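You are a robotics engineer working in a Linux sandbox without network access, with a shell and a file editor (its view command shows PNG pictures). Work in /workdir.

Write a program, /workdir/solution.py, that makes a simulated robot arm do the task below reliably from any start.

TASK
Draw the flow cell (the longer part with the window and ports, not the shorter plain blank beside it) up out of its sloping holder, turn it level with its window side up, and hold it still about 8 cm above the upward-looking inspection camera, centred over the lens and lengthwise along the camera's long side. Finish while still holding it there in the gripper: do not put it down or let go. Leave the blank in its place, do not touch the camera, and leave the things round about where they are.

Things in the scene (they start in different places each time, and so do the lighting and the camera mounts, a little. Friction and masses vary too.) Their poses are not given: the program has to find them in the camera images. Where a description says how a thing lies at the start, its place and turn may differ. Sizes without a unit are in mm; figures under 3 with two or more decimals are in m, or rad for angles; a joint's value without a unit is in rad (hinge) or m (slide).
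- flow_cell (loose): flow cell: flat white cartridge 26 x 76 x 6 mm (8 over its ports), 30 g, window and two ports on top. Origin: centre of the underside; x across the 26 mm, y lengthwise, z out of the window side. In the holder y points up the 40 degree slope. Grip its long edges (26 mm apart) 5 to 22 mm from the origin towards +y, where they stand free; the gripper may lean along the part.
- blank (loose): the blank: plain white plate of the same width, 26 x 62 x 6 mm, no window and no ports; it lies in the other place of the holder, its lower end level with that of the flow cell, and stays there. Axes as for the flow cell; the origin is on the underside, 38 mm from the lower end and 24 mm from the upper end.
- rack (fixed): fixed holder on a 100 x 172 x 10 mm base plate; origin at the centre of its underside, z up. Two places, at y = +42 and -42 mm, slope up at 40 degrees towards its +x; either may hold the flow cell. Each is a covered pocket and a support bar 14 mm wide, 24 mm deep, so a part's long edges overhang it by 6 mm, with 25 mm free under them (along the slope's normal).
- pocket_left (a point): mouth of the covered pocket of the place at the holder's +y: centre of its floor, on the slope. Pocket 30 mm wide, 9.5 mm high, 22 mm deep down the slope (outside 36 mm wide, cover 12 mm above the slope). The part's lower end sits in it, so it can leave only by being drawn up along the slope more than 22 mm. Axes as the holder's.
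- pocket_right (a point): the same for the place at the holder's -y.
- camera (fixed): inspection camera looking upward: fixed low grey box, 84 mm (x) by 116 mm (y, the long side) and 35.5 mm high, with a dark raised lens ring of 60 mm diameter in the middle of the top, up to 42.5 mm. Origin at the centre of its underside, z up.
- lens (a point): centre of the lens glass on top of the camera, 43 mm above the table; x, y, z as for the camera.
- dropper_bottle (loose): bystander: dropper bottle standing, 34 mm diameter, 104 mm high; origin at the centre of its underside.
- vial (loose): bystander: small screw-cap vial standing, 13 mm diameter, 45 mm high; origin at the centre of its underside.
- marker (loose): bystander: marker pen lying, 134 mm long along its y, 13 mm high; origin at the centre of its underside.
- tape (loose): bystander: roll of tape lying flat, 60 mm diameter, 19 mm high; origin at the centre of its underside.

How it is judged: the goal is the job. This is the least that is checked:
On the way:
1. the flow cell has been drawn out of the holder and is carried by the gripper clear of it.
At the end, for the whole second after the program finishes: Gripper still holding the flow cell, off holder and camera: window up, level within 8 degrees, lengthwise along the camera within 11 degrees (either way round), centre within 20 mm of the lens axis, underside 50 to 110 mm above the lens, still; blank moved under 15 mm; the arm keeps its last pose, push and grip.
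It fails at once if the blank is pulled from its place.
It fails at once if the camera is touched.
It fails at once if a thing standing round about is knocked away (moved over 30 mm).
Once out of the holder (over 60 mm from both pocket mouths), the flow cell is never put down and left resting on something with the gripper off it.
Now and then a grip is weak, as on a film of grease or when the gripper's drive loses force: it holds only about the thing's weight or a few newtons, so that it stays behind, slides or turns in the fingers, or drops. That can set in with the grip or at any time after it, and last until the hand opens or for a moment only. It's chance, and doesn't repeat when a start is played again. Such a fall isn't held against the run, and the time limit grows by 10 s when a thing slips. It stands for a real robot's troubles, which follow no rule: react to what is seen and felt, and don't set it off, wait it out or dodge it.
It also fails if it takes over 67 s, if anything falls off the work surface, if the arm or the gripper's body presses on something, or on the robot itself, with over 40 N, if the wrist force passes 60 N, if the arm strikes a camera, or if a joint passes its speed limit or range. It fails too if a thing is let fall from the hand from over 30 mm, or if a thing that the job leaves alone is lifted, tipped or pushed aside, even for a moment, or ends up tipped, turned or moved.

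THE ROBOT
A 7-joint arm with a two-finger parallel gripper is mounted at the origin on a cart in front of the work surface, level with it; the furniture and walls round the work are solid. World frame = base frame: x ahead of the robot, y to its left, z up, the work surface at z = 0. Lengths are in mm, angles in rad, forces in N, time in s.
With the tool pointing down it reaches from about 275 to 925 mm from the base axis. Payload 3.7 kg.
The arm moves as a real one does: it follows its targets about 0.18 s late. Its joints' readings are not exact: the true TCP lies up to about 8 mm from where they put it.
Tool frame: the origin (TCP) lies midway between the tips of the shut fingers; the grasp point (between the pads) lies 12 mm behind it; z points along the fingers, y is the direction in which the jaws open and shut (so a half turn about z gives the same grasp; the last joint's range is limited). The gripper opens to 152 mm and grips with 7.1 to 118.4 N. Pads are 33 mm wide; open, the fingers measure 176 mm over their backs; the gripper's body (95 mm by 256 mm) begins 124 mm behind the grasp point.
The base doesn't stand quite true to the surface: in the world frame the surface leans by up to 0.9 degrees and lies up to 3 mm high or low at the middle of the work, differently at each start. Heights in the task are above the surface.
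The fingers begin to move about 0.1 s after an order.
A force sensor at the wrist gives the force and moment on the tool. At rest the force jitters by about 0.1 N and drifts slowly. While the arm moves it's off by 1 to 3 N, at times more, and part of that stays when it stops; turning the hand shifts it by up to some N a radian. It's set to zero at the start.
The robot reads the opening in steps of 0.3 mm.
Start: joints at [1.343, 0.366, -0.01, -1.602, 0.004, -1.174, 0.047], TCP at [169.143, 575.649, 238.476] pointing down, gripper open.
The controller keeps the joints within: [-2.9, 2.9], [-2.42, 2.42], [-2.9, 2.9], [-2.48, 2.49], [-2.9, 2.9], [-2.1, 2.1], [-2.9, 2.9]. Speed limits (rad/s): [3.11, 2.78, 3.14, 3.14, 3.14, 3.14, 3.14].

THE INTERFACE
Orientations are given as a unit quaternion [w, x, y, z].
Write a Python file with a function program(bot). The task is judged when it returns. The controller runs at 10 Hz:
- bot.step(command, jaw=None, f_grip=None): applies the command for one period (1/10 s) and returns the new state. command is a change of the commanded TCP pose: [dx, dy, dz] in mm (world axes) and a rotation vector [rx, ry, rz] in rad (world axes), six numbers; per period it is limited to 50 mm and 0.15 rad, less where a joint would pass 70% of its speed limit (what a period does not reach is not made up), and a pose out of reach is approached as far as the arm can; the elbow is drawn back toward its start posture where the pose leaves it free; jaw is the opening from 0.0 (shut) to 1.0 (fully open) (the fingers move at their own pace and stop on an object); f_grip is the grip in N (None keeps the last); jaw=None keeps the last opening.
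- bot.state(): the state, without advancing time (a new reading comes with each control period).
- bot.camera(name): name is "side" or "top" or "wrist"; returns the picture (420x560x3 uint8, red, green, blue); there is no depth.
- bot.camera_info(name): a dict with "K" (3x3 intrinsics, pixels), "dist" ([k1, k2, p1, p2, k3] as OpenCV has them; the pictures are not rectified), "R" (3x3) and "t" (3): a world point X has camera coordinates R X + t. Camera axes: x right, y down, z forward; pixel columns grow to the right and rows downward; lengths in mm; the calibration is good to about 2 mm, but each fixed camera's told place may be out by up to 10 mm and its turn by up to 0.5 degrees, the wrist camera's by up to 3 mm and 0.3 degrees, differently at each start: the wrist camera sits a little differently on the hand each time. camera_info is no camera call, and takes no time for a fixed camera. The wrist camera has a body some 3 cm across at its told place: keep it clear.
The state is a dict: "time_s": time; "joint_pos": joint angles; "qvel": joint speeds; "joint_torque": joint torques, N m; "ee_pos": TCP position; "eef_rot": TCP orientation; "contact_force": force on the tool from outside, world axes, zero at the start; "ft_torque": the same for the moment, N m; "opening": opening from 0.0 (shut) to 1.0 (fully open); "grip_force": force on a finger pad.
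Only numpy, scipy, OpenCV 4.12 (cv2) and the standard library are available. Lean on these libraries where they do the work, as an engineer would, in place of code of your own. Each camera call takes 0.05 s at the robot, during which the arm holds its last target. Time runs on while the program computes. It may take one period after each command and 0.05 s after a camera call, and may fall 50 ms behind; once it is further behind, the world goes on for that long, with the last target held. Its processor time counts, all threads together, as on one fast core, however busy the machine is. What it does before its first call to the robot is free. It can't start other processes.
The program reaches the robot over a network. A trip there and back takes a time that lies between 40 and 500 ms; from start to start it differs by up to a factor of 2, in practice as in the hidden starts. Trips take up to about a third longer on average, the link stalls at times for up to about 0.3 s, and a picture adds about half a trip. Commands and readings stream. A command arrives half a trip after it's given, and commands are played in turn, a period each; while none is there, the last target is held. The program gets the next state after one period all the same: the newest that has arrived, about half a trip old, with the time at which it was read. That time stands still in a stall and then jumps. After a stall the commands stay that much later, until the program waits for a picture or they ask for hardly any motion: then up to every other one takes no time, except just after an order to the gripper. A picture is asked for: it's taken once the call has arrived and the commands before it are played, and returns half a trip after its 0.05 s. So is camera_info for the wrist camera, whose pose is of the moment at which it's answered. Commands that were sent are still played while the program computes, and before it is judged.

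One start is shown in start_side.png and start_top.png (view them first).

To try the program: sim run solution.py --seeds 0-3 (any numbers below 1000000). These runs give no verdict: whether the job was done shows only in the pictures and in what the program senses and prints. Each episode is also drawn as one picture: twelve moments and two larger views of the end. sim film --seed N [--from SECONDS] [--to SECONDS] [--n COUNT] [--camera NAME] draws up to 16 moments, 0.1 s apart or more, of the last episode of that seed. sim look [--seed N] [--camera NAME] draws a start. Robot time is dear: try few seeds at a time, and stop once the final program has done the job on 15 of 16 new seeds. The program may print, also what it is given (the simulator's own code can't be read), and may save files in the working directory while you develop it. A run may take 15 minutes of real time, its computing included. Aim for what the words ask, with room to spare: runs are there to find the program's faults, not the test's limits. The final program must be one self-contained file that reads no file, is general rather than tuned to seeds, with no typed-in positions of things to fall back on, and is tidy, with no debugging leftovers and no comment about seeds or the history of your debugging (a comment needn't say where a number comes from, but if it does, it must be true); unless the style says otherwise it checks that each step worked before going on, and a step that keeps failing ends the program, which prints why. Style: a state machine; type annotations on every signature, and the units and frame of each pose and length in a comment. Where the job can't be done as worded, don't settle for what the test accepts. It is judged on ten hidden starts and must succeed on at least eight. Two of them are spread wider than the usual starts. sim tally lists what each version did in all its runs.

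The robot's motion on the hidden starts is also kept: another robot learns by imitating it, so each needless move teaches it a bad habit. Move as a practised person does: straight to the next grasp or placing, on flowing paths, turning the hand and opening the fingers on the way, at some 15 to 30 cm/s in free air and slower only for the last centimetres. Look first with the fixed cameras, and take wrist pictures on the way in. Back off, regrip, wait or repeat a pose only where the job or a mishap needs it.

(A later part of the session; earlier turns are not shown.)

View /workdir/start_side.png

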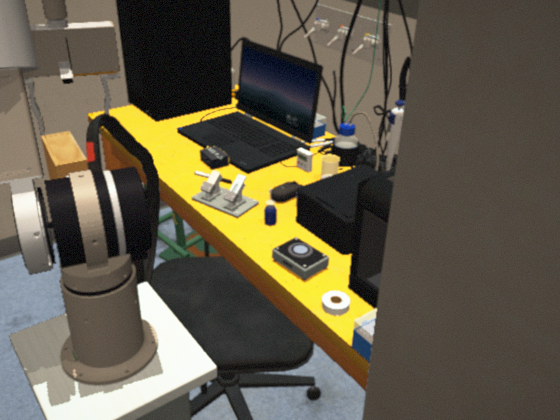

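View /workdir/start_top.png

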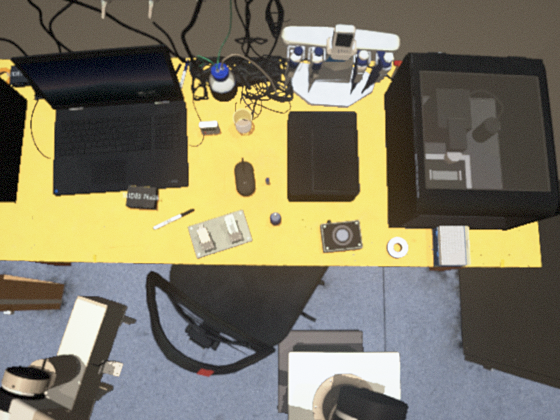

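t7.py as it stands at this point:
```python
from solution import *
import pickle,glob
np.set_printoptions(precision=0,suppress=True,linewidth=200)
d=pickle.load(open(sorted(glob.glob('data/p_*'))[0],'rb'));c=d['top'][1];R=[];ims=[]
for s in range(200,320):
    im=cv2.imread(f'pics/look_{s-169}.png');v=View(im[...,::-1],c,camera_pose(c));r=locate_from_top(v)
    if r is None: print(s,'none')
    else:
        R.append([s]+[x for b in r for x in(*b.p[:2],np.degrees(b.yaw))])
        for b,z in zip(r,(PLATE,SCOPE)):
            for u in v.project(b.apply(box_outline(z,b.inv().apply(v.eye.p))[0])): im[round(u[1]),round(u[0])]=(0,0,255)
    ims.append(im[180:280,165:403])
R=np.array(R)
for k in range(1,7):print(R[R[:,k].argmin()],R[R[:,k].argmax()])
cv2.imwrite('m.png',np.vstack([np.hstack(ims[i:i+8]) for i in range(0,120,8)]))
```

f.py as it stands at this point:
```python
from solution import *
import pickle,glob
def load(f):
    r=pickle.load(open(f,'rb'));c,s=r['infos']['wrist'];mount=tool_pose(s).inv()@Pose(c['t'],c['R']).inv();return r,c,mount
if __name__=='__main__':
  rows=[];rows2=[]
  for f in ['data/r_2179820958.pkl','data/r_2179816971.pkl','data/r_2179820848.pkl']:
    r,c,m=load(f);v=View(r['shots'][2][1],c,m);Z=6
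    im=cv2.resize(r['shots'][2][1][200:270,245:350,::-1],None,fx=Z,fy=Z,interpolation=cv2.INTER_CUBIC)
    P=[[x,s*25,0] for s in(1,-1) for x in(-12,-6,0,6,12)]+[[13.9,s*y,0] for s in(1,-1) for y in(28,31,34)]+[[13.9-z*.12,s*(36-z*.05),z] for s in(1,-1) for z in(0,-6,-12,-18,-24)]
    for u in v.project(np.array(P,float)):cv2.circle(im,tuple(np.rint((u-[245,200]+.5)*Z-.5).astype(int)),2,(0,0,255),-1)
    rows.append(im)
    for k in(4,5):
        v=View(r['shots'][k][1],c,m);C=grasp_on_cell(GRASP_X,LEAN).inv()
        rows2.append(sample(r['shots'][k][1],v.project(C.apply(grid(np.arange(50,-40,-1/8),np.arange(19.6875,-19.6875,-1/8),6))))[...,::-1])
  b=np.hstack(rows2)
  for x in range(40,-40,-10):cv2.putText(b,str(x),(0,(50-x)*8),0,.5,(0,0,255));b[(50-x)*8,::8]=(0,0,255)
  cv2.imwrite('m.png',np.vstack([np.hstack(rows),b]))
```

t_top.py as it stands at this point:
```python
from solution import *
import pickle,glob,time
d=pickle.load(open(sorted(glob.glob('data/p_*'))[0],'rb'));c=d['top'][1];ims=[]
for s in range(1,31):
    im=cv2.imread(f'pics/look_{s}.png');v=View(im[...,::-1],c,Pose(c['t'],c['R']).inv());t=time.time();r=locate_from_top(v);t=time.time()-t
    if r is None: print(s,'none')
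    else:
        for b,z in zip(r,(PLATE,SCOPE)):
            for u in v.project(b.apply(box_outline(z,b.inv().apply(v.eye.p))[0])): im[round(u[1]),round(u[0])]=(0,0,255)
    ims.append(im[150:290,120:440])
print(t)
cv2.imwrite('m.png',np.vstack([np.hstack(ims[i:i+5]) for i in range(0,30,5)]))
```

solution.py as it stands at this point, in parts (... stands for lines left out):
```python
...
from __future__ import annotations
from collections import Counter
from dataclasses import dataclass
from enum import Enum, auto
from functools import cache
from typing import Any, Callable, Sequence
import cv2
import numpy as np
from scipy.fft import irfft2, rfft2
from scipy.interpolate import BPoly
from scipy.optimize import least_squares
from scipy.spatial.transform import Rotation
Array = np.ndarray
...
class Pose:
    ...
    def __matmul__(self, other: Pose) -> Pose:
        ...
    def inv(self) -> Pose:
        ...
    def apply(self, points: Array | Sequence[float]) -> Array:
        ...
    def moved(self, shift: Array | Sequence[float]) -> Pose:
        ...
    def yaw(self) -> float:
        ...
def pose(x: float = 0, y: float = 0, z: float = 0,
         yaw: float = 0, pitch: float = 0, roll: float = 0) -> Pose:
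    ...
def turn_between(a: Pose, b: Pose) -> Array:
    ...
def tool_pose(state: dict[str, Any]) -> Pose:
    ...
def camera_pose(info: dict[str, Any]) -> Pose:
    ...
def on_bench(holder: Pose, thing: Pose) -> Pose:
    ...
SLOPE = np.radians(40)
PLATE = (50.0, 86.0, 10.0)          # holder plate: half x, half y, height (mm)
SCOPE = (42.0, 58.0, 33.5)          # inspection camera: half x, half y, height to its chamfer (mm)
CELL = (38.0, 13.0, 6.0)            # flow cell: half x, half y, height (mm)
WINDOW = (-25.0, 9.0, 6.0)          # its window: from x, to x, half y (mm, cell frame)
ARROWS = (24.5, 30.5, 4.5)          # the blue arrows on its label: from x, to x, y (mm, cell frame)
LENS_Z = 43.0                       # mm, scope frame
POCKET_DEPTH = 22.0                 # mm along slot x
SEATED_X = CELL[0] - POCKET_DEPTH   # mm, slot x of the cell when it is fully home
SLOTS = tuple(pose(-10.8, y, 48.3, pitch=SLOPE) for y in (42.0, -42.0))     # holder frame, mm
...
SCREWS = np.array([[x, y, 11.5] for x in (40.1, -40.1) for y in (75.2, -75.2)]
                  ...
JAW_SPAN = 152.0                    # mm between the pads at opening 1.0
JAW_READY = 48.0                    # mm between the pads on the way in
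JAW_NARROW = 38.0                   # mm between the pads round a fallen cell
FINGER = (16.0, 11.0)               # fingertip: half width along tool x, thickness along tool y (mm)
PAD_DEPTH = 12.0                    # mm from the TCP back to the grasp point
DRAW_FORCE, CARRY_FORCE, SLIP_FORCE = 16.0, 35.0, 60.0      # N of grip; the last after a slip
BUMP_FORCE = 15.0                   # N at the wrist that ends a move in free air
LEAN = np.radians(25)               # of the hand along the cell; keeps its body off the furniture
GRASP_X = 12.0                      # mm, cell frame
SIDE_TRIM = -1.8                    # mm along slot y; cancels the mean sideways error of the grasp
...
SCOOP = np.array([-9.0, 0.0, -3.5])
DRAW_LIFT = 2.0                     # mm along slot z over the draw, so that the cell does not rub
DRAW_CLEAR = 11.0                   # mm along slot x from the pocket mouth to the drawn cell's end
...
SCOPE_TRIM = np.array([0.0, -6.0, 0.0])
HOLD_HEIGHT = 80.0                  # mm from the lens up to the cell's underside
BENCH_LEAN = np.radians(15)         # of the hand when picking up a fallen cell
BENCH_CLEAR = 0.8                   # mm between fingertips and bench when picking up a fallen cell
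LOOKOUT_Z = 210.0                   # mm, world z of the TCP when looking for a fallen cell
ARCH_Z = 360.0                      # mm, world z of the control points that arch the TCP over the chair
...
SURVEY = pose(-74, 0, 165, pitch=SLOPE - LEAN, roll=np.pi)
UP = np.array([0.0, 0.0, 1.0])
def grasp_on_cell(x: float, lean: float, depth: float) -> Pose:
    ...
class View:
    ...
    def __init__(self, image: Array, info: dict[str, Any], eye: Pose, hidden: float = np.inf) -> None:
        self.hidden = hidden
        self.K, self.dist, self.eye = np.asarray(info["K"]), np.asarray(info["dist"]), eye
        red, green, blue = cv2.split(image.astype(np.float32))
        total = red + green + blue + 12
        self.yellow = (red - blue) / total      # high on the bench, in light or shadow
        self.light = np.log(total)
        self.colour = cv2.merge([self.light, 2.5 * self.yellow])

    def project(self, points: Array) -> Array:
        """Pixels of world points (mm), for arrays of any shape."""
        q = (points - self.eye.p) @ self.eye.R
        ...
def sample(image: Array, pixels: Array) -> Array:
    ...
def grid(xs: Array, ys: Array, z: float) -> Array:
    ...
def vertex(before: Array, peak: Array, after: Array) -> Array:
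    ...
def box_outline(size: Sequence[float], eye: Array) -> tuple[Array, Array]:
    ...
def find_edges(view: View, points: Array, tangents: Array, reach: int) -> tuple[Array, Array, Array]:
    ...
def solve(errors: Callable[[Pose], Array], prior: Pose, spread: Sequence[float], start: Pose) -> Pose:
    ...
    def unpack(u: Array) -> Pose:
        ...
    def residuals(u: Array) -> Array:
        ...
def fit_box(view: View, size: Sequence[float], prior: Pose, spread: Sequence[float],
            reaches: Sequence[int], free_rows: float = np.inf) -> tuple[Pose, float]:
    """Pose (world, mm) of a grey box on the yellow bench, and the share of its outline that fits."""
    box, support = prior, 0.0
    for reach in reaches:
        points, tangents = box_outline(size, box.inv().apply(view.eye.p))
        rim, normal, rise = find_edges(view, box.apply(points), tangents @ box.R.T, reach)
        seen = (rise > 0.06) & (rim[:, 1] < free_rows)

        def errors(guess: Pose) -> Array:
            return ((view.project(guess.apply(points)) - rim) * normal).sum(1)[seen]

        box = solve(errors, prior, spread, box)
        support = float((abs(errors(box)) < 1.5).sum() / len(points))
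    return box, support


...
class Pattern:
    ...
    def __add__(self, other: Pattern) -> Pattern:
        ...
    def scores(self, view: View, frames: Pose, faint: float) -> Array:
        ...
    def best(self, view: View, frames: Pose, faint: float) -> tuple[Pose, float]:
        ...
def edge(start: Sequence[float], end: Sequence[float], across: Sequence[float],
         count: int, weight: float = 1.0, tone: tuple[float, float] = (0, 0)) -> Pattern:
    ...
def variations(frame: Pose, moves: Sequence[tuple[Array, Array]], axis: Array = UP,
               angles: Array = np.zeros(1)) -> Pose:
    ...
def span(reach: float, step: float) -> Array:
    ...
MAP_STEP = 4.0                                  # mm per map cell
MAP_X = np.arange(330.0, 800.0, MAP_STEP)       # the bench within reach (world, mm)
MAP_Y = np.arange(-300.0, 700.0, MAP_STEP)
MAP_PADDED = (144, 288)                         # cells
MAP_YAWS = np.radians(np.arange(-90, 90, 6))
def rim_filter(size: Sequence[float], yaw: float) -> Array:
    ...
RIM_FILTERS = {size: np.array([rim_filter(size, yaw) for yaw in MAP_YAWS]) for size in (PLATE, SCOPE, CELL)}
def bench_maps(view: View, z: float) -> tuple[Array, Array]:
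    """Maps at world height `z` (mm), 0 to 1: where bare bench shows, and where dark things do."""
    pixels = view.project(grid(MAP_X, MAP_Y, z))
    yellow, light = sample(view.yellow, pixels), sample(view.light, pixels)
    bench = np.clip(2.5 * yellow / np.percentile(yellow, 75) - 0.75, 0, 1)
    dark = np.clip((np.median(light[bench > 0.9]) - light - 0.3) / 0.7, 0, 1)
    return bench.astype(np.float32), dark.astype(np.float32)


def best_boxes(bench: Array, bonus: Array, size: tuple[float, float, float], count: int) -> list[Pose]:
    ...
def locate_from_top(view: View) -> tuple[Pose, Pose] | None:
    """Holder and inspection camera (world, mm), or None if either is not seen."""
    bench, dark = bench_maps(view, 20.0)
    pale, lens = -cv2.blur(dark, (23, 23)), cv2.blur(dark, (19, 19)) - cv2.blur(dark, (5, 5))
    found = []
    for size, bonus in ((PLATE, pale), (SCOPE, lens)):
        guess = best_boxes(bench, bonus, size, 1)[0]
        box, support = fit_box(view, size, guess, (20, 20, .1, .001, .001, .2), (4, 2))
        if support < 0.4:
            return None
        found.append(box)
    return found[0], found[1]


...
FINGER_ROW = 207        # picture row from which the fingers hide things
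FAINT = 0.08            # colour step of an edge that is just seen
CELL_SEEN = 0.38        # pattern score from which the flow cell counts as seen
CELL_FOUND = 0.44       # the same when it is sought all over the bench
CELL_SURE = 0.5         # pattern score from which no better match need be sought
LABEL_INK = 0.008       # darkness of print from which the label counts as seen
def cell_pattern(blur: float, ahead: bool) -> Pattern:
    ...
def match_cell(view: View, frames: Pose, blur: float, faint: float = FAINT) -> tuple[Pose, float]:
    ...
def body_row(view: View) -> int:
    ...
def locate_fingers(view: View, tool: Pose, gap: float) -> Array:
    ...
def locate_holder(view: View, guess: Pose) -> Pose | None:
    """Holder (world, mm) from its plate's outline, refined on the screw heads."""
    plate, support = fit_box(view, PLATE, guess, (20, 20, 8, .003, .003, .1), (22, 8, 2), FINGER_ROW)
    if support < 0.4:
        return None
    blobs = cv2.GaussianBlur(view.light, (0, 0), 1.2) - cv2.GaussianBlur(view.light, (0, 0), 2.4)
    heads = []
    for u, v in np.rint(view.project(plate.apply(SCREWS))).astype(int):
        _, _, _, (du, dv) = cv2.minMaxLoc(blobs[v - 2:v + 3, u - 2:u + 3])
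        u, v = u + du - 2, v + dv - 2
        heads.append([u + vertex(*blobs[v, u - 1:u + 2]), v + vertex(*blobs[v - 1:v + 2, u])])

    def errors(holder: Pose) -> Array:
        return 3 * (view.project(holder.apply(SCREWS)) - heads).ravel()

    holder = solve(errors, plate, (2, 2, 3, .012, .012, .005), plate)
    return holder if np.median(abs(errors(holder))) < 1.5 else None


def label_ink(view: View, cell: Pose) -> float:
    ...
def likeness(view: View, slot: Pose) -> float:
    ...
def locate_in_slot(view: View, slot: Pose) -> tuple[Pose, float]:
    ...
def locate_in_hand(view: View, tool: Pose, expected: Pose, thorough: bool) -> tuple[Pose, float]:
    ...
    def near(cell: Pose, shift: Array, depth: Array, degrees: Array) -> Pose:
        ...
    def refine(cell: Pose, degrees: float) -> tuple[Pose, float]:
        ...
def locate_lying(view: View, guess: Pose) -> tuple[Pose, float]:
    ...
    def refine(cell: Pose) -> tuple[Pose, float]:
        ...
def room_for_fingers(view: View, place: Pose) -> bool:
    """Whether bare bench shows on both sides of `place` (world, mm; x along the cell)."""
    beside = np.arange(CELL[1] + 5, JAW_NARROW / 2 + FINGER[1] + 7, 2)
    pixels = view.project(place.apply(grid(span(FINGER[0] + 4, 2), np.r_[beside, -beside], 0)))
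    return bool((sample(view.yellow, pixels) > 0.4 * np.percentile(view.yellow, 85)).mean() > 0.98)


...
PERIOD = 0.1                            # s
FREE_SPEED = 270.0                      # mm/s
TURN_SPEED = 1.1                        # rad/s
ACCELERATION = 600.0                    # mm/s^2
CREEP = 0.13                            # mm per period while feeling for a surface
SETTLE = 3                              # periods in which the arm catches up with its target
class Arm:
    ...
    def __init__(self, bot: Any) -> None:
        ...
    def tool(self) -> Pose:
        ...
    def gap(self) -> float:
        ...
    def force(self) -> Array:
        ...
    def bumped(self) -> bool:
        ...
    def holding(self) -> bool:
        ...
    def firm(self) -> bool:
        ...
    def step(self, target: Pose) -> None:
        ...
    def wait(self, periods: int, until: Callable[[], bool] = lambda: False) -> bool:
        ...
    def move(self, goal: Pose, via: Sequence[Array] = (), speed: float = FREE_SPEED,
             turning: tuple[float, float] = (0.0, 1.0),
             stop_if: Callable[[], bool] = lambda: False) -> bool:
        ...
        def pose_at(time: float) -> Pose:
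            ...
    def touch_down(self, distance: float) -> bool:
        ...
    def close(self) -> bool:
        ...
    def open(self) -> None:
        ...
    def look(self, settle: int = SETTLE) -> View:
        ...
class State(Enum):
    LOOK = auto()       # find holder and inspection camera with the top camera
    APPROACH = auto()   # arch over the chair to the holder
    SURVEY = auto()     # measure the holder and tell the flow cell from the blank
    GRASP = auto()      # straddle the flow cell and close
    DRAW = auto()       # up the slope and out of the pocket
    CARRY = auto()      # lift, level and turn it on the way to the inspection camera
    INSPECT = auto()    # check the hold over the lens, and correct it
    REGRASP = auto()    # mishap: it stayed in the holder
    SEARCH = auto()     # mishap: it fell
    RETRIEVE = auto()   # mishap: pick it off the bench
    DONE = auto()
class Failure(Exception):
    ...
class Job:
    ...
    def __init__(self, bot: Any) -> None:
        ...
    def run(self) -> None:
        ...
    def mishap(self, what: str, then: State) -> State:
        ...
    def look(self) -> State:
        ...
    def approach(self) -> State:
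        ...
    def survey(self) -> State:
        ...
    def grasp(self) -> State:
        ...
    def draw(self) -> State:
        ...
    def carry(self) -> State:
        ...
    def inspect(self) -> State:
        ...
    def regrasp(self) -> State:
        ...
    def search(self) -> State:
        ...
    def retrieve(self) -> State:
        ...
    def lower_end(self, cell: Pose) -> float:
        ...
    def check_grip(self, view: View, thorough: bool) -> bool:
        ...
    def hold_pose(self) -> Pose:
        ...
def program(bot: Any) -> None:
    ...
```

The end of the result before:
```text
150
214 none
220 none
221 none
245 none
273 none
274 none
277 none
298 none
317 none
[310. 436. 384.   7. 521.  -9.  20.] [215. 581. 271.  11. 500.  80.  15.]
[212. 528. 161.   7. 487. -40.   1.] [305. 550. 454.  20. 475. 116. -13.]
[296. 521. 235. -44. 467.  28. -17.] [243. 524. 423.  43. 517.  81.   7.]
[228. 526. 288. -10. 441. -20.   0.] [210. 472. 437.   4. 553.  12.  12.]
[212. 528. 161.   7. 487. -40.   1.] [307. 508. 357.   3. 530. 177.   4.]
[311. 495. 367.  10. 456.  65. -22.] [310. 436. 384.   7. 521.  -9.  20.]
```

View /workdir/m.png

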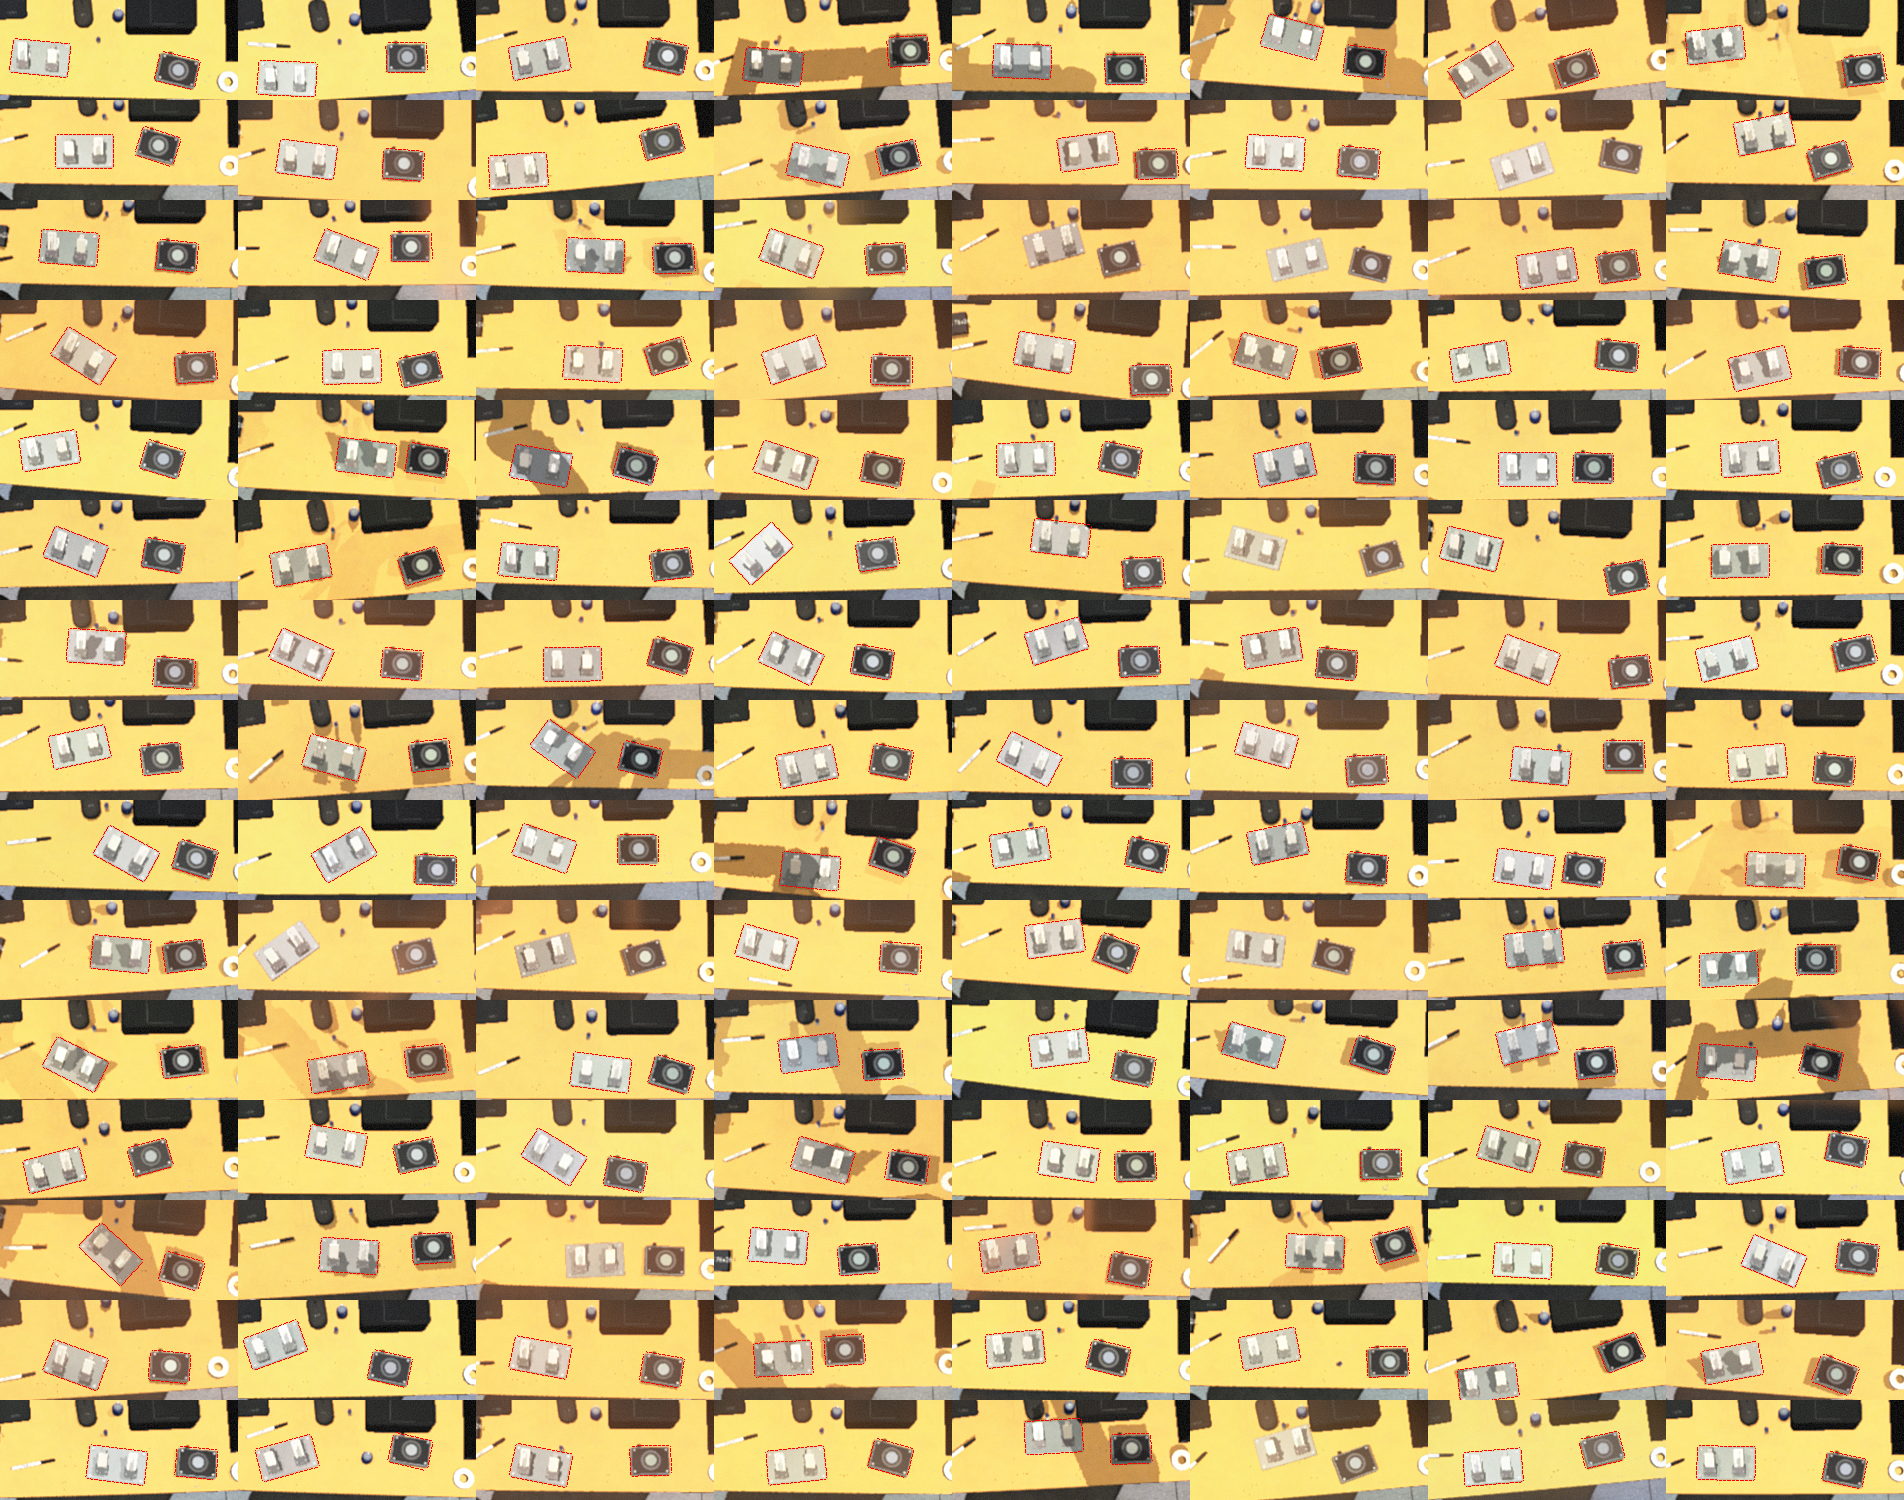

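```bash
cd /workdir; python3 - <<'E'
s=open('solution.py').read()
def rep(a,b):
    global s
    assert s.count(a)>=1,a
    s=s.replace(a,b)
rep('''        self.yellow = (red - blue) / total      # high on the bench, in light or shadow
        self.light = np.log(total)
        self.colour = cv2.merge([self.light, 2.5 * self.yellow])
''','''        self.light = np.log(total)
        self.colour = cv2.merge([self.light, 2.5 * (red - blue) / total])
        # About 1 on the bench, in light or shadow, and about 0 on grey things, even under reddish glare.
        yellow = (green - blue) / (total + 80)
        self.yellow = yellow / max(float(np.percentile(yellow[::4, ::4], 92)), 0.02)
''')
rep("(rise > 0.06)","(rise > 0.15)")
rep("np.clip(2.5 * yellow / np.percentile(yellow, 75) - 0.75, 0, 1)","np.clip(2.5 * yellow - 0.75, 0, 1)")
rep("> 0.4 * np.percentile(view.yellow, 85))","> 0.45)")
rep("if support < 0.4:\n            return None","if support < 0.35:\n            return None")
open('solution.py','w').write(s)
E
python3 t7.py; cat > t8.py <<'E'
from solution import *
import pickle,glob
np.set_printoptions(precision=2,suppress=True,linewidth=200)
d=pickle.load(open(sorted(glob.glob('data/p_*'))[0],'rb'));c=d['top'][1];R=[]
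for s in range(1,151):
    v=View(cv2.imread(f'pics/look_{s}.png')[...,::-1],c,camera_pose(c))
    bench, dark = bench_maps(v, 20.0)
    pale, lens = -cv2.blur(dark, (23, 23)), cv2.blur(dark, (19, 19)) - cv2.blur(dark, (5, 5))
    R.append([fit_box(v,z,best_boxes(bench,b,z,1)[0],(20, 20, .1, .001, .001, .2), (4, 2))[1] for z,b in((PLATE,pale),(SCOPE,lens))])
print(np.sort(R,0)[:10].T)
from f import load
for f in sorted(glob.glob('data/r_*'))[3:]:
    r,c,m=load(f);I=pose();k=1
    top=r['infos']['top'][0];h,sc=locate_from_top(View(r['shots'][0][1],top,camera_pose(top)))
    v=View(r['shots'][k][1],c,m);o=locate_fingers(v,I,r['shots'][k][2]['opening']*152);m=m.moved(-o)
    v.eye=tool_pose(r['shots'][k][2])@m;H=locate_holder(v,h);q=fit_box(v, PLATE, h, (20, 20, 8, .003, .003, .1), (22, 8, 2), FINGER_ROW)[1]
    s1=on_bench(H,sc.moved(H.p-h.p+SCOPE_TRIM));w=View(r['shots'][-1][1],c,tool_pose(r['shots'][-1][2])@m)
    s3,q3=fit_box(w,SCOPE,s1,(15,15,.1,.001,.001,.1),(14,5,2),FINGER_ROW)
    print(f[-9:],H.p,round(q,2),np.array([likeness(v,H@s) for s in SLOTS]),(s3.p-s1.p)[:2],np.degrees(s3.yaw-s1.yaw).round(1),round(q3,2),end=' ')
    if len(r['shots'])==6 and r['shots'][3][2]['ee_pos'][2]>190:
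        w=View(r['shots'][3][1],c,tool_pose(r['shots'][3][2])@m,272);b,_=bench_maps(w,H.p[2]+6)
        cell,sco=max([locate_lying(w,on_bench(H,g)) for g in best_boxes(b,0*b,CELL,10)],key=lambda x:x[1]);print(cell.p,sco,[room_for_fingers(w,cell@pose(x)) for x in(0,-10,10,-20,20)],end='')
    print()
E
python3 t8.py
```

View /workdir/m.png

```text
[310. 436. 383.   8. 520.  -9.  21.] [215. 581. 271.  11. 501.  79.  15.]
[212. 528. 161.   7. 486. -40.  -2.] [305. 550. 454.  20. 475. 115. -13.]
[296. 521. 235. -43. 466.  29. -18.] [243. 524. 423.  43. 516.  82.   7.]
[228. 526. 288. -10. 441. -20.   0.] [210. 472. 437.   4. 553.  12.  12.]
[212. 528. 161.   7. 486. -40.  -2.] [307. 508. 357.   3. 529. 176.   2.]
[276. 568. 259.   7. 520.  78. -21.] [310. 436. 383.   8. 520.  -9.  21.]
[[0.93 0.94 0.95 0.95 0.97 0.97 0.98 0.99 0.99 0.99]
 [0.76 0.82 0.84 0.84 0.87 0.88 0.89 0.89 0.9  0.9 ]]
14462.pkl [505.16 385.62   6.38] 0.93 [0.24 0.69] [ 2.1  -5.78] 1.5 0.66 
18504.pkl [503.75 284.23   8.67] 0.62 [0.7  0.28] [-2.23 -0.1 ] 0.1 0.62 
19369.pkl [535.88 312.75   3.15] 0.94 [0.65 0.28] [-0.98 -1.96] 0.7 0.64 
19439.pkl [508.84 364.56   2.07] 0.68 [0.28 0.73] [ 0.03 -3.06] 0.2 0.63 
76086.pkl [484.04 244.73   3.35] 0.67 [0.28 0.72] [ 7.76 -1.23] 0.4 0.63 
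28499.pkl [478.1  244.51   3.14] 0.62 [0.69 0.29] [-1.47 -3.47] 0.5 0.61 
33568.pkl [501.84 340.25   4.73] 0.62 [0.66 0.29] [ 0.71 -0.26] 0.3 0.64 
33849.pkl [480.2  243.92  -2.36] 0.93 [0.69 0.26] [ 2.34 -1.89] 0.9 0.6 
34102.pkl [515.34 302.15   3.28] 0.65 [0.69 0.32] [1.01 0.79] 0.8 0.65 
24325.pkl [470.72 354.99   3.93] 0.68 [0.63 0.28] [ 4.54 -1.68] 0.8 0.64 
85090.pkl [513.47 268.42   5.06] 0.65 [0.27 0.71] [2.28 0.33] 0.7 0.65 
22893.pkl [477.56 231.29   2.11] 0.68 [0.6  0.33] [-1.69 -0.55] 0.4 0.72 
62409.pkl [477.67 230.84   1.89] 0.68 [0.57 0.34] [-2.04  2.03] 0.4 0.44 [491.05 110.9    1.5 ] 0.5519284507634434 [True, True, False, True, False]
50894.pkl [524.7  440.38   5.4 ] 0.62 [0.71 0.28] [-1.7   2.14] 0.5 0.47 [616.27 373.39   4.33] 0.8216098621337572 [True, True, True, True, True]
11694.pkl [477.05 400.14   7.41] 0.94 [0.28 0.71] [ 1.15 -0.09] 0.3 0.52 [486.71 294.7    7.4 ] 0.7429213105004052 [False, False, True, False, True]
78884.pkl [477.09 400.32   6.93] 0.94 [0.27 0.72] [-1.84  1.98] -2.1 0.71 
08785.pkl [491.8  357.48   6.19] 0.68 [0.69 0.31] [-0.1  -0.34] 0.2 0.76 
09108.pkl [515.04 287.74   6.39] 0.93 [0.71 0.24] [-1.59  2.31] 0.2 0.33 
14551.pkl [515.19 287.76   6.65] 0.93 [0.72 0.27] [3.89 0.16] 0.0 0.74 
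13992.pkl [477.05 400.14   7.41] 0.94 [0.28 0.71] [1.23 2.48] 0.7 0.63 [453.02 263.25   7.39] 0.7716828433894252 [True, True, True, True, True]
40050.pkl [524.74 440.42   5.49] 0.62 [0.71 0.28] [-0.05  2.54] 0.4 0.63 [619.76 369.5    4.34] 0.8044755433848378 [True, True, True, True, True]
```

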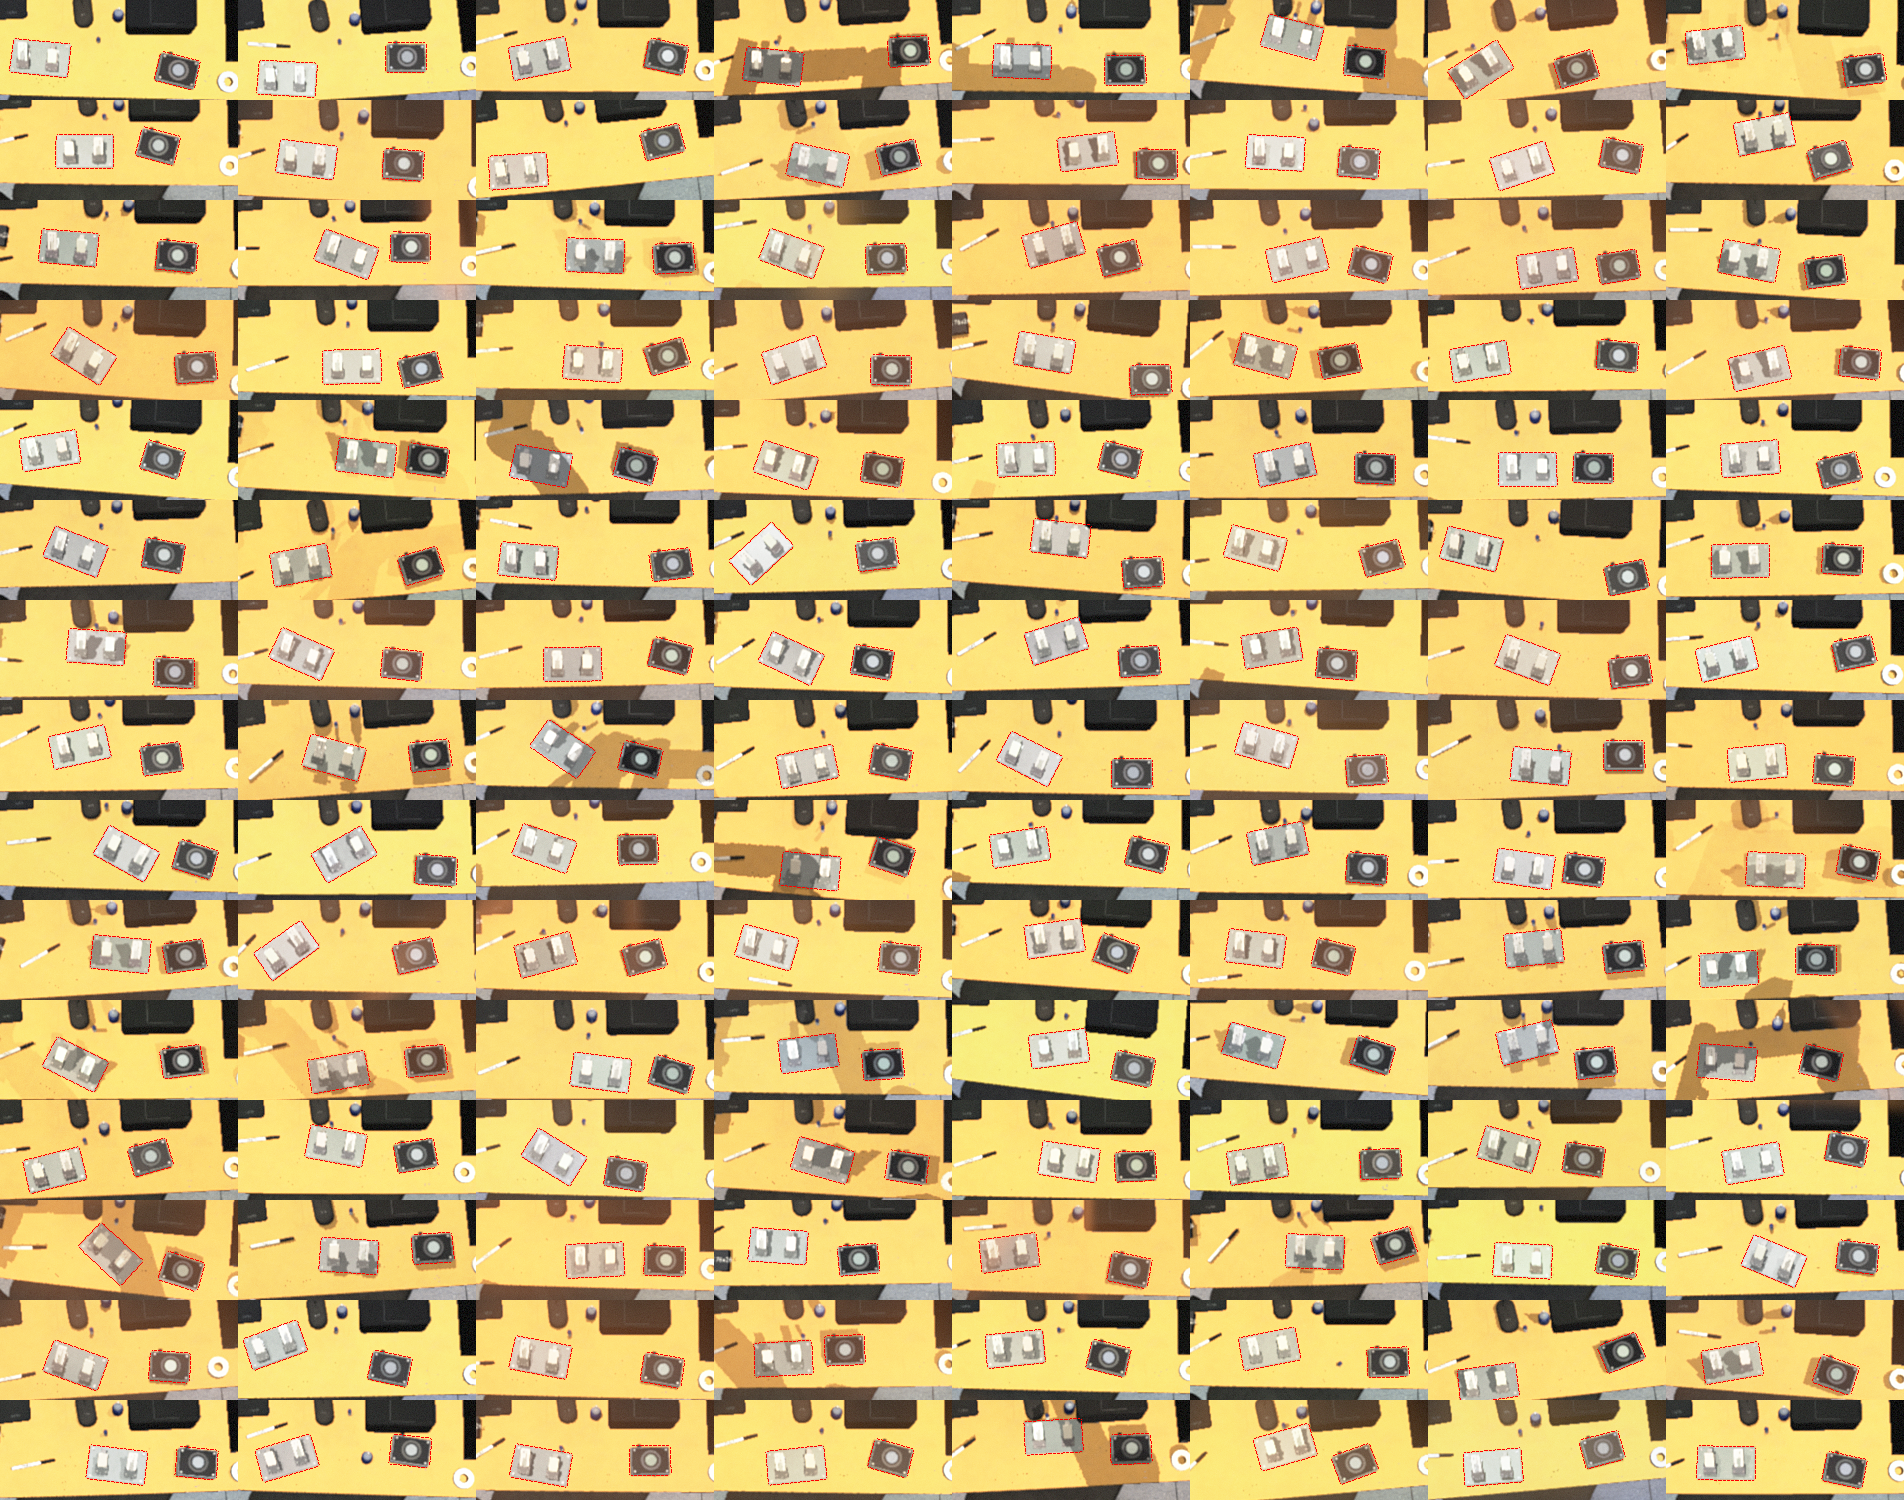

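```bash
cd /workdir; md5sum solution.py; sim run solution.py --seeds 212,296,243,310,305,215,214,234 2>&1 | tee v1.txt
```

```text
51306163abaee38b5f1495dff1687198  solution.py
seed 212: ran (14.17 s, 0.09 s of it while the program computed)
  peaks (forces smoothed over 0.04 s; joint_speed as a share of its limit): {'wrist_N': 7.35, 'joint_speed': 0.25}
  printed:
    Holding the flow cell within 2.4 mm and 1.3 degrees of its place, as measured.
seed 296: ran (14.72 s, 0.28 s of it while the program computed)
  peaks (forces smoothed over 0.04 s; joint_speed as a share of its limit): {'wrist_N': 7.28, 'joint_speed': 0.37}
  printed:
    Holding the flow cell within 3.1 mm and 0.2 degrees of its place, as measured.
seed 243: ran (12.9 s, 0.19 s of it while the program computed)
  peaks (forces smoothed over 0.04 s; joint_speed as a share of its limit): {'wrist_N': 2.25, 'joint_speed': 0.21}
  printed:
    Holding the flow cell within 2.9 mm and 0.7 degrees of its place, as measured.
seed 310: ran (14.09 s, 0.34 s of it while the program computed)
  peaks (forces smoothed over 0.04 s; joint_speed as a share of its limit): {'wrist_N': 3.84, 'joint_speed': 0.33}
  printed:
    Holding the flow cell within 3.6 mm and 1.0 degrees of its place, as measured.
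seed 305: ran (13.79 s, 0.21 s of it while the program computed)
  peaks (forces smoothed over 0.04 s; joint_speed as a share of its limit): {'wrist_N': 1.89, 'joint_speed': 0.22}
  printed:
    Holding the flow cell within 2.1 mm and 0.9 degrees of its place, as measured.
seed 215: ran (13.42 s, 0.23 s of it while the program computed)
  peaks (forces smoothed over 0.04 s; joint_speed as a share of its limit): {'wrist_N': 2.1, 'joint_speed': 0.26}
  printed:
    Holding the flow cell within 2.5 mm and 0.1 degrees of its place, as measured.
seed 214: ran (13.01 s, 0.12 s of it while the program computed)
  peaks (forces smoothed over 0.04 s; joint_speed as a share of its limit): {'wrist_N': 2.16, 'joint_speed': 0.25}
  printed:
    Holding the flow cell within 2.5 mm and 0.9 degrees of its place, as measured.
seed 234: ran (12.61 s, 0.2 s of it while the program computed)
  peaks (forces smoothed over 0.04 s; joint_speed as a share of its limit): {'wrist_N': 2.76, 'joint_speed': 0.37}
  printed:
    Holding the flow cell within 1.9 mm and 1.1 degrees of its place, as measured.
seed 212 drawn, picture: /workdir/pics/film_37_212.png
seed 214 drawn, picture: /workdir/pics/film_37_214.png
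seed 215 drawn, picture: /workdir/pics/film_37_215.png
seed 234 drawn, picture: /workdir/pics/film_37_234.png
seed 243 drawn, picture: /workdir/pics/film_37_243.png
seed 296 drawn, picture: /workdir/pics/film_37_296.png
seed 305 drawn, picture: /workdir/pics/film_37_305.png
seed 310 drawn, picture: /workdir/pics/film_37_310.png
8 run
```

```bash
cd /workdir; sim run solution.py --seeds 244,248,287,313,210,220,307,233 2>&1 | tee v2.txt | grep -v drawn; python3 - <<'E'
import cv2,numpy as np,re
fs=re.findall(r'/workdir/pics/film\S+',open('v1.txt').read()+open('v2.txt').read())
def tile(f):
    im=cv2.imread(f);t=np.hstack([im[755:985,215:415],cv2.resize(im[850:1000,820:1060],(274,171)).repeat(1,0)[:171].copy().reshape(171,274,3)] if 0 else [im[755:985,215:415],cv2.resize(im[820:1010,820:1050],(274,230))])
    cv2.putText(t,f.split('_')[-1][:-4],(3,20),0,.7,(255,255,255),2);return t
T=[tile(f) for f in fs];cv2.imwrite('m.png',np.vstack([np.hstack(T[i:i+4]) for i in range(0,16,4)]))
E
```

View /workdir/m.png

View /workdir/pics/film_37_212.png

```text
seed 244: ran (15.1 s, 0.47 s of it while the program computed)
  peaks (forces smoothed over 0.04 s; joint_speed as a share of its limit): {'wrist_N': 2.04, 'joint_speed': 0.29}
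  printed:
    Holding the flow cell within 2.9 mm and 0.5 degrees of its place, as measured.
seed 248: ran (15.57 s, 0.62 s of it while the program computed)
  peaks (forces smoothed over 0.04 s; joint_speed as a share of its limit): {'wrist_N': 2.81, 'joint_speed': 0.31}
  printed:
    Holding the flow cell within 3.1 mm and 0.7 degrees of its place, as measured.
seed 287: ran (14.05 s, 0.72 s of it while the program computed)
  peaks (forces smoothed over 0.04 s; joint_speed as a share of its limit): {'wrist_N': 6.32, 'joint_speed': 0.32}
  printed:
    Holding the flow cell within 4.9 mm and 0.5 degrees of its place, as measured.
seed 313: ran (13.06 s, 0.39 s of it while the program computed)
  peaks (forces smoothed over 0.04 s; joint_speed as a share of its limit): {'wrist_N': 1.83, 'joint_speed': 0.26}
  printed:
    Holding the flow cell within 2.2 mm and 0.2 degrees of its place, as measured.
seed 210: ran (13.21 s, 0.09 s of it while the program computed)
  peaks (forces smoothed over 0.04 s; joint_speed as a share of its limit): {'wrist_N': 1.67, 'joint_speed': 0.34}
  printed:
    Holding the flow cell within 2.0 mm and 1.2 degrees of its place, as measured.
seed 220: ran (12.74 s, 0.12 s of it while the program computed)
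  peaks (forces smoothed over 0.04 s; joint_speed as a share of its limit): {'wrist_N': 2.08, 'joint_speed': 0.22}
  printed:
    Holding the flow cell within 2.1 mm and 0.1 degrees of its place, as measured.
seed 307: ran (12.79 s, 0.33 s of it while the program computed)
  peaks (forces smoothed over 0.04 s; joint_speed as a share of its limit): {'wrist_N': 1.74, 'joint_speed': 0.3}
  printed:
    Holding the flow cell within 3.4 mm and 0.9 degrees of its place, as measured.
seed 233: ran (13.02 s, 0.22 s of it while the program computed)
  peaks (forces smoothed over 0.04 s; joint_speed as a share of its limit): {'wrist_N': 1.98, 'joint_speed': 0.32}
  printed:
    Holding the flow cell within 1.8 mm and 1.6 degrees of its place, as measured.
8 run
```

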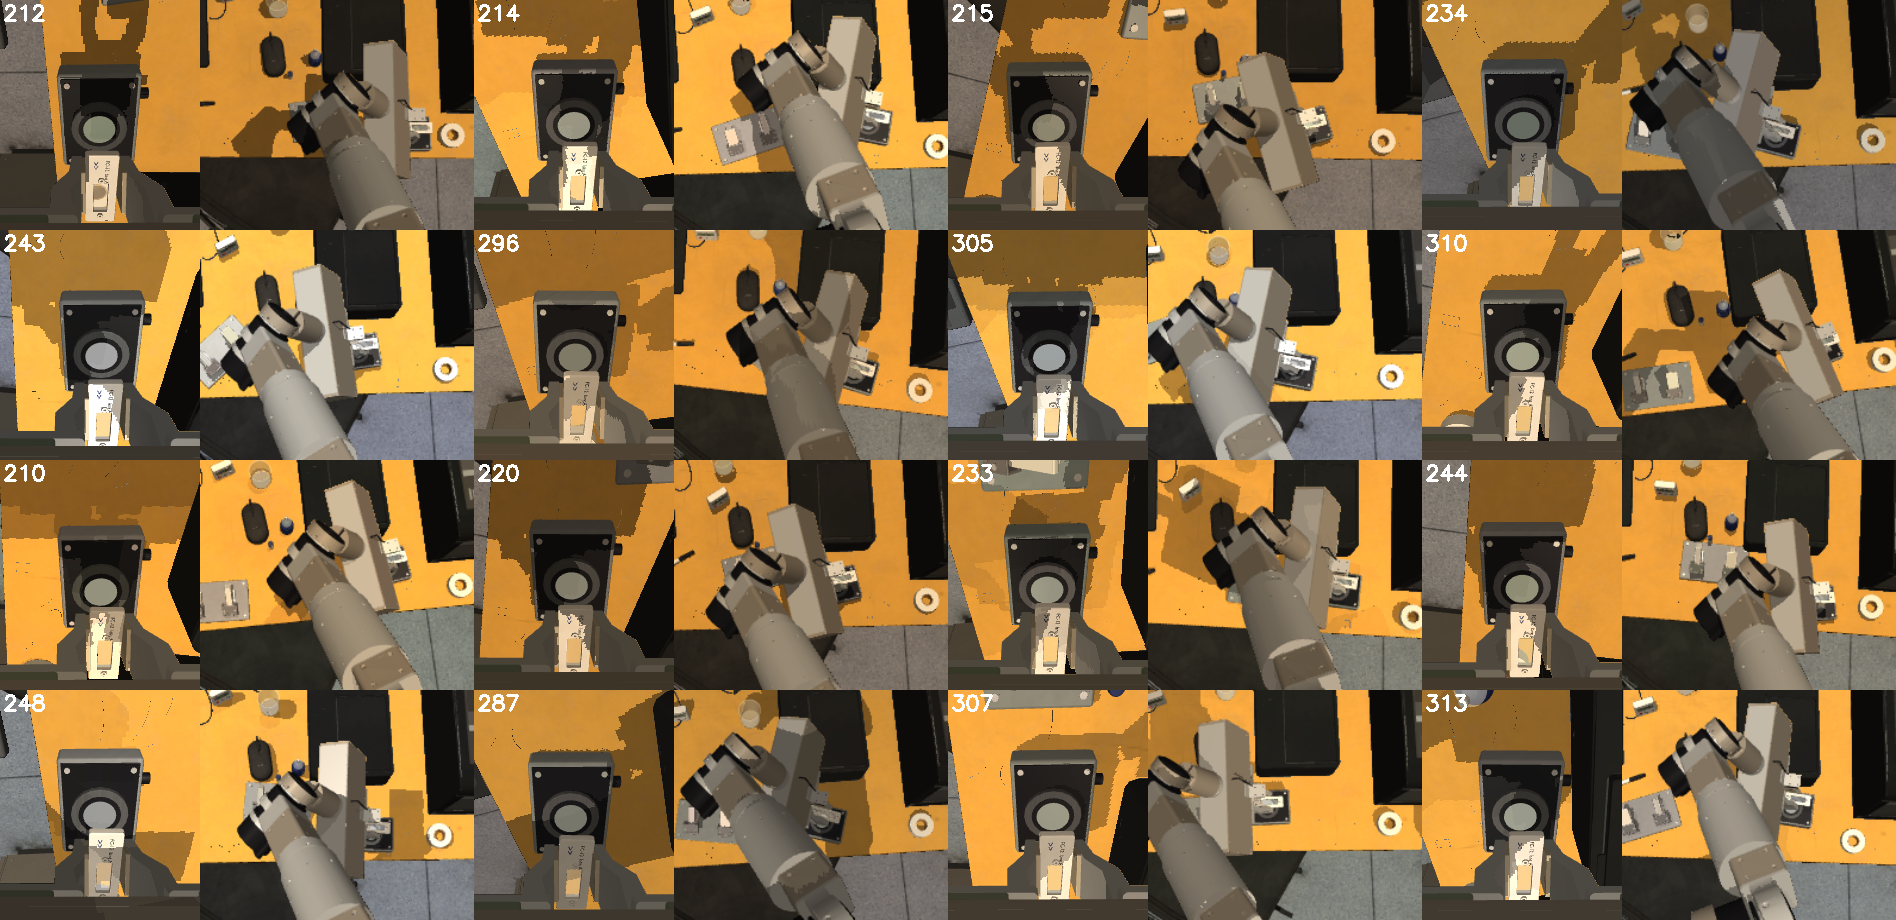

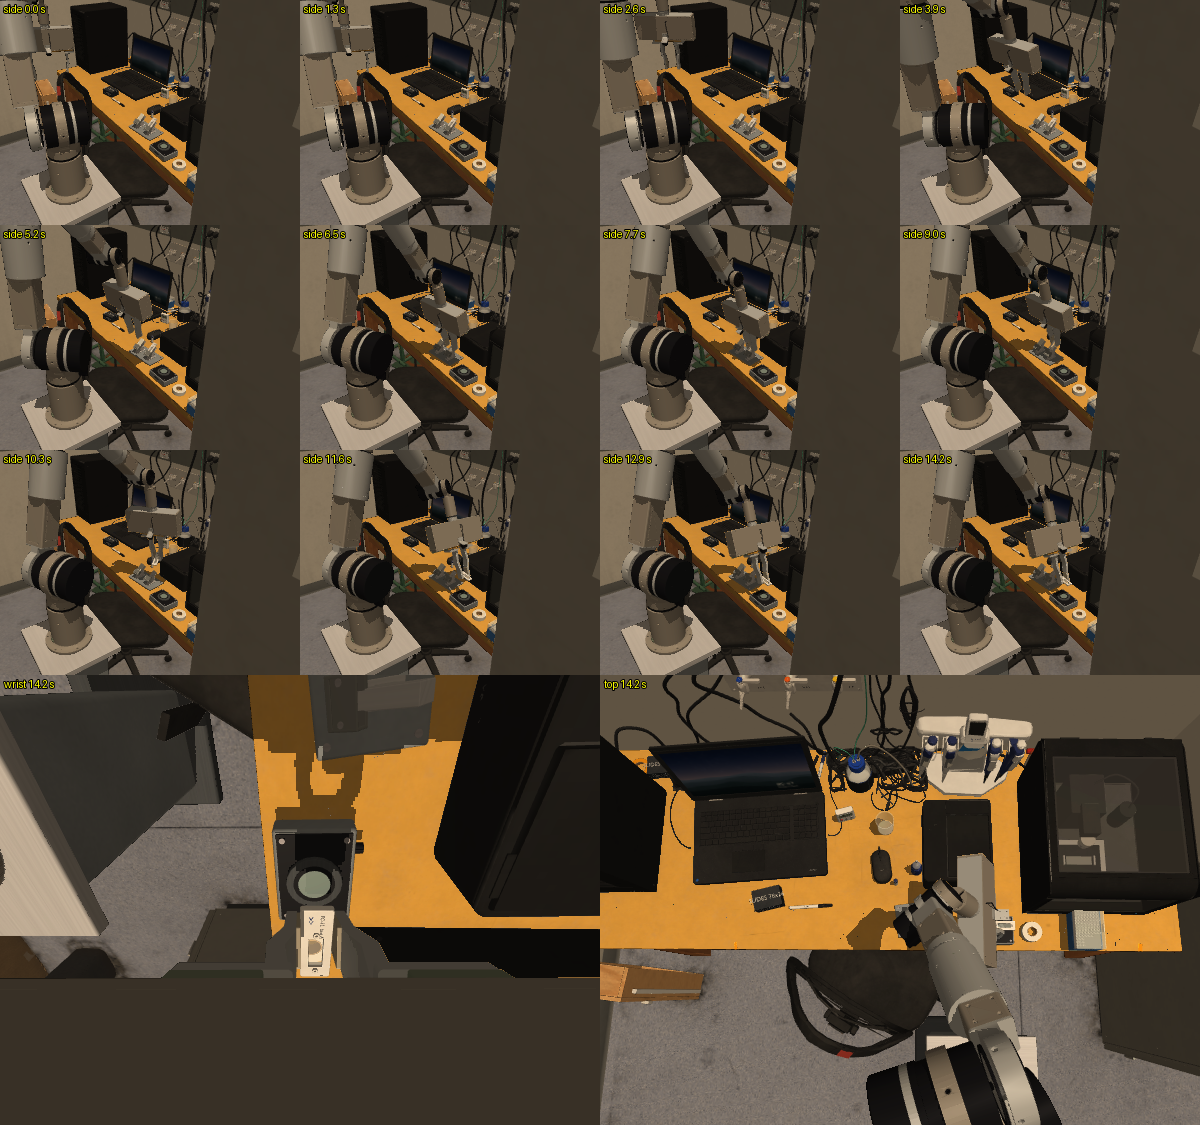

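```bash
cd /workdir; md5sum solution.py; python3 - <<'E'
import ast
t=ast.parse(open('solution.py').read())
print([f.name for f in ast.walk(t) if isinstance(f,ast.FunctionDef) and (f.returns is None or any(a.annotation is None and a.arg!='self' for a in f.args.args))])
E
grep -n -i 'dbg\|seed\|todo\|open(' solution.py; sim tally | tail -30; mkdir -p scratch; mv $(ls *.py *.sh *.txt m*.png | grep -v '^solution.py$') data scratch/; ls
```

```text
51306163abaee38b5f1495dff1687198  solution.py
[]
622:    def open(self) -> None:
798:        arm.open()
versions 1-7: 17 runs
version 8, dev_stay.py: 1 runs, on seeds 12; peak wrist force 10 N, highest fall 1 mm, largest shift of a thing to be left alone 0 mm
version 9, dev_feel.py: 1 runs, on seeds 13; peak wrist force 7 N, highest fall 2 mm, largest shift of a thing to be left alone 0 mm
version 10, dev_drop14.py: 1 runs, on seeds 14; peak wrist force 2 N, highest fall 119 mm, largest shift of a thing to be left alone 0 mm
version 11, dev_drop14.py: 1 runs, on seeds 14; peak wrist force 53 N, highest fall 101 mm, largest shift of a thing to be left alone 0 mm
version 12, dev_drop11.py: 1 runs, on seeds 15; peak wrist force 20 N, highest fall 107 mm, largest shift of a thing to be left alone 0 mm
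version 13, dev_drop3.py: 1 runs, on seeds 16; peak wrist force 40 N, highest fall 18 mm, largest shift of a thing to be left alone 0 mm
version 14, dev_drop3.py: 1 runs, on seeds 16; peak wrist force 2 N, highest fall 0 mm, largest shift of a thing to be left alone 0 mm
version 15, dev_drop12.py: 2 runs, on seeds 17-18; peak wrist force 2 N, highest fall 0 mm, largest shift of a thing to be left alone 0 mm
version 16, dev_turn.py: 1 runs, on seeds 17; peak wrist force 2 N, highest fall 0 mm, largest shift of a thing to be left alone 0 mm
version 17, dev_drop3.py: 1 runs, on seeds 16; peak wrist force 12 N, highest fall 19 mm, largest shift of a thing to be left alone 0 mm
version 18, dev_drop11.py: 1 runs, on seeds 15; peak wrist force 8 N, highest fall 88 mm, largest shift of a thing to be left alone 0 mm
version 19, solution.py as it stands: 16 runs, on seeds 210,212,214-215,220,233-234,243-244,248,287,296,305,307,310,313; peak wrist force 7 N, highest fall 0 mm, largest shift of a thing to be left alone 0 mm
pics
scratch
solution.py
start_side.png
start_top.png
```

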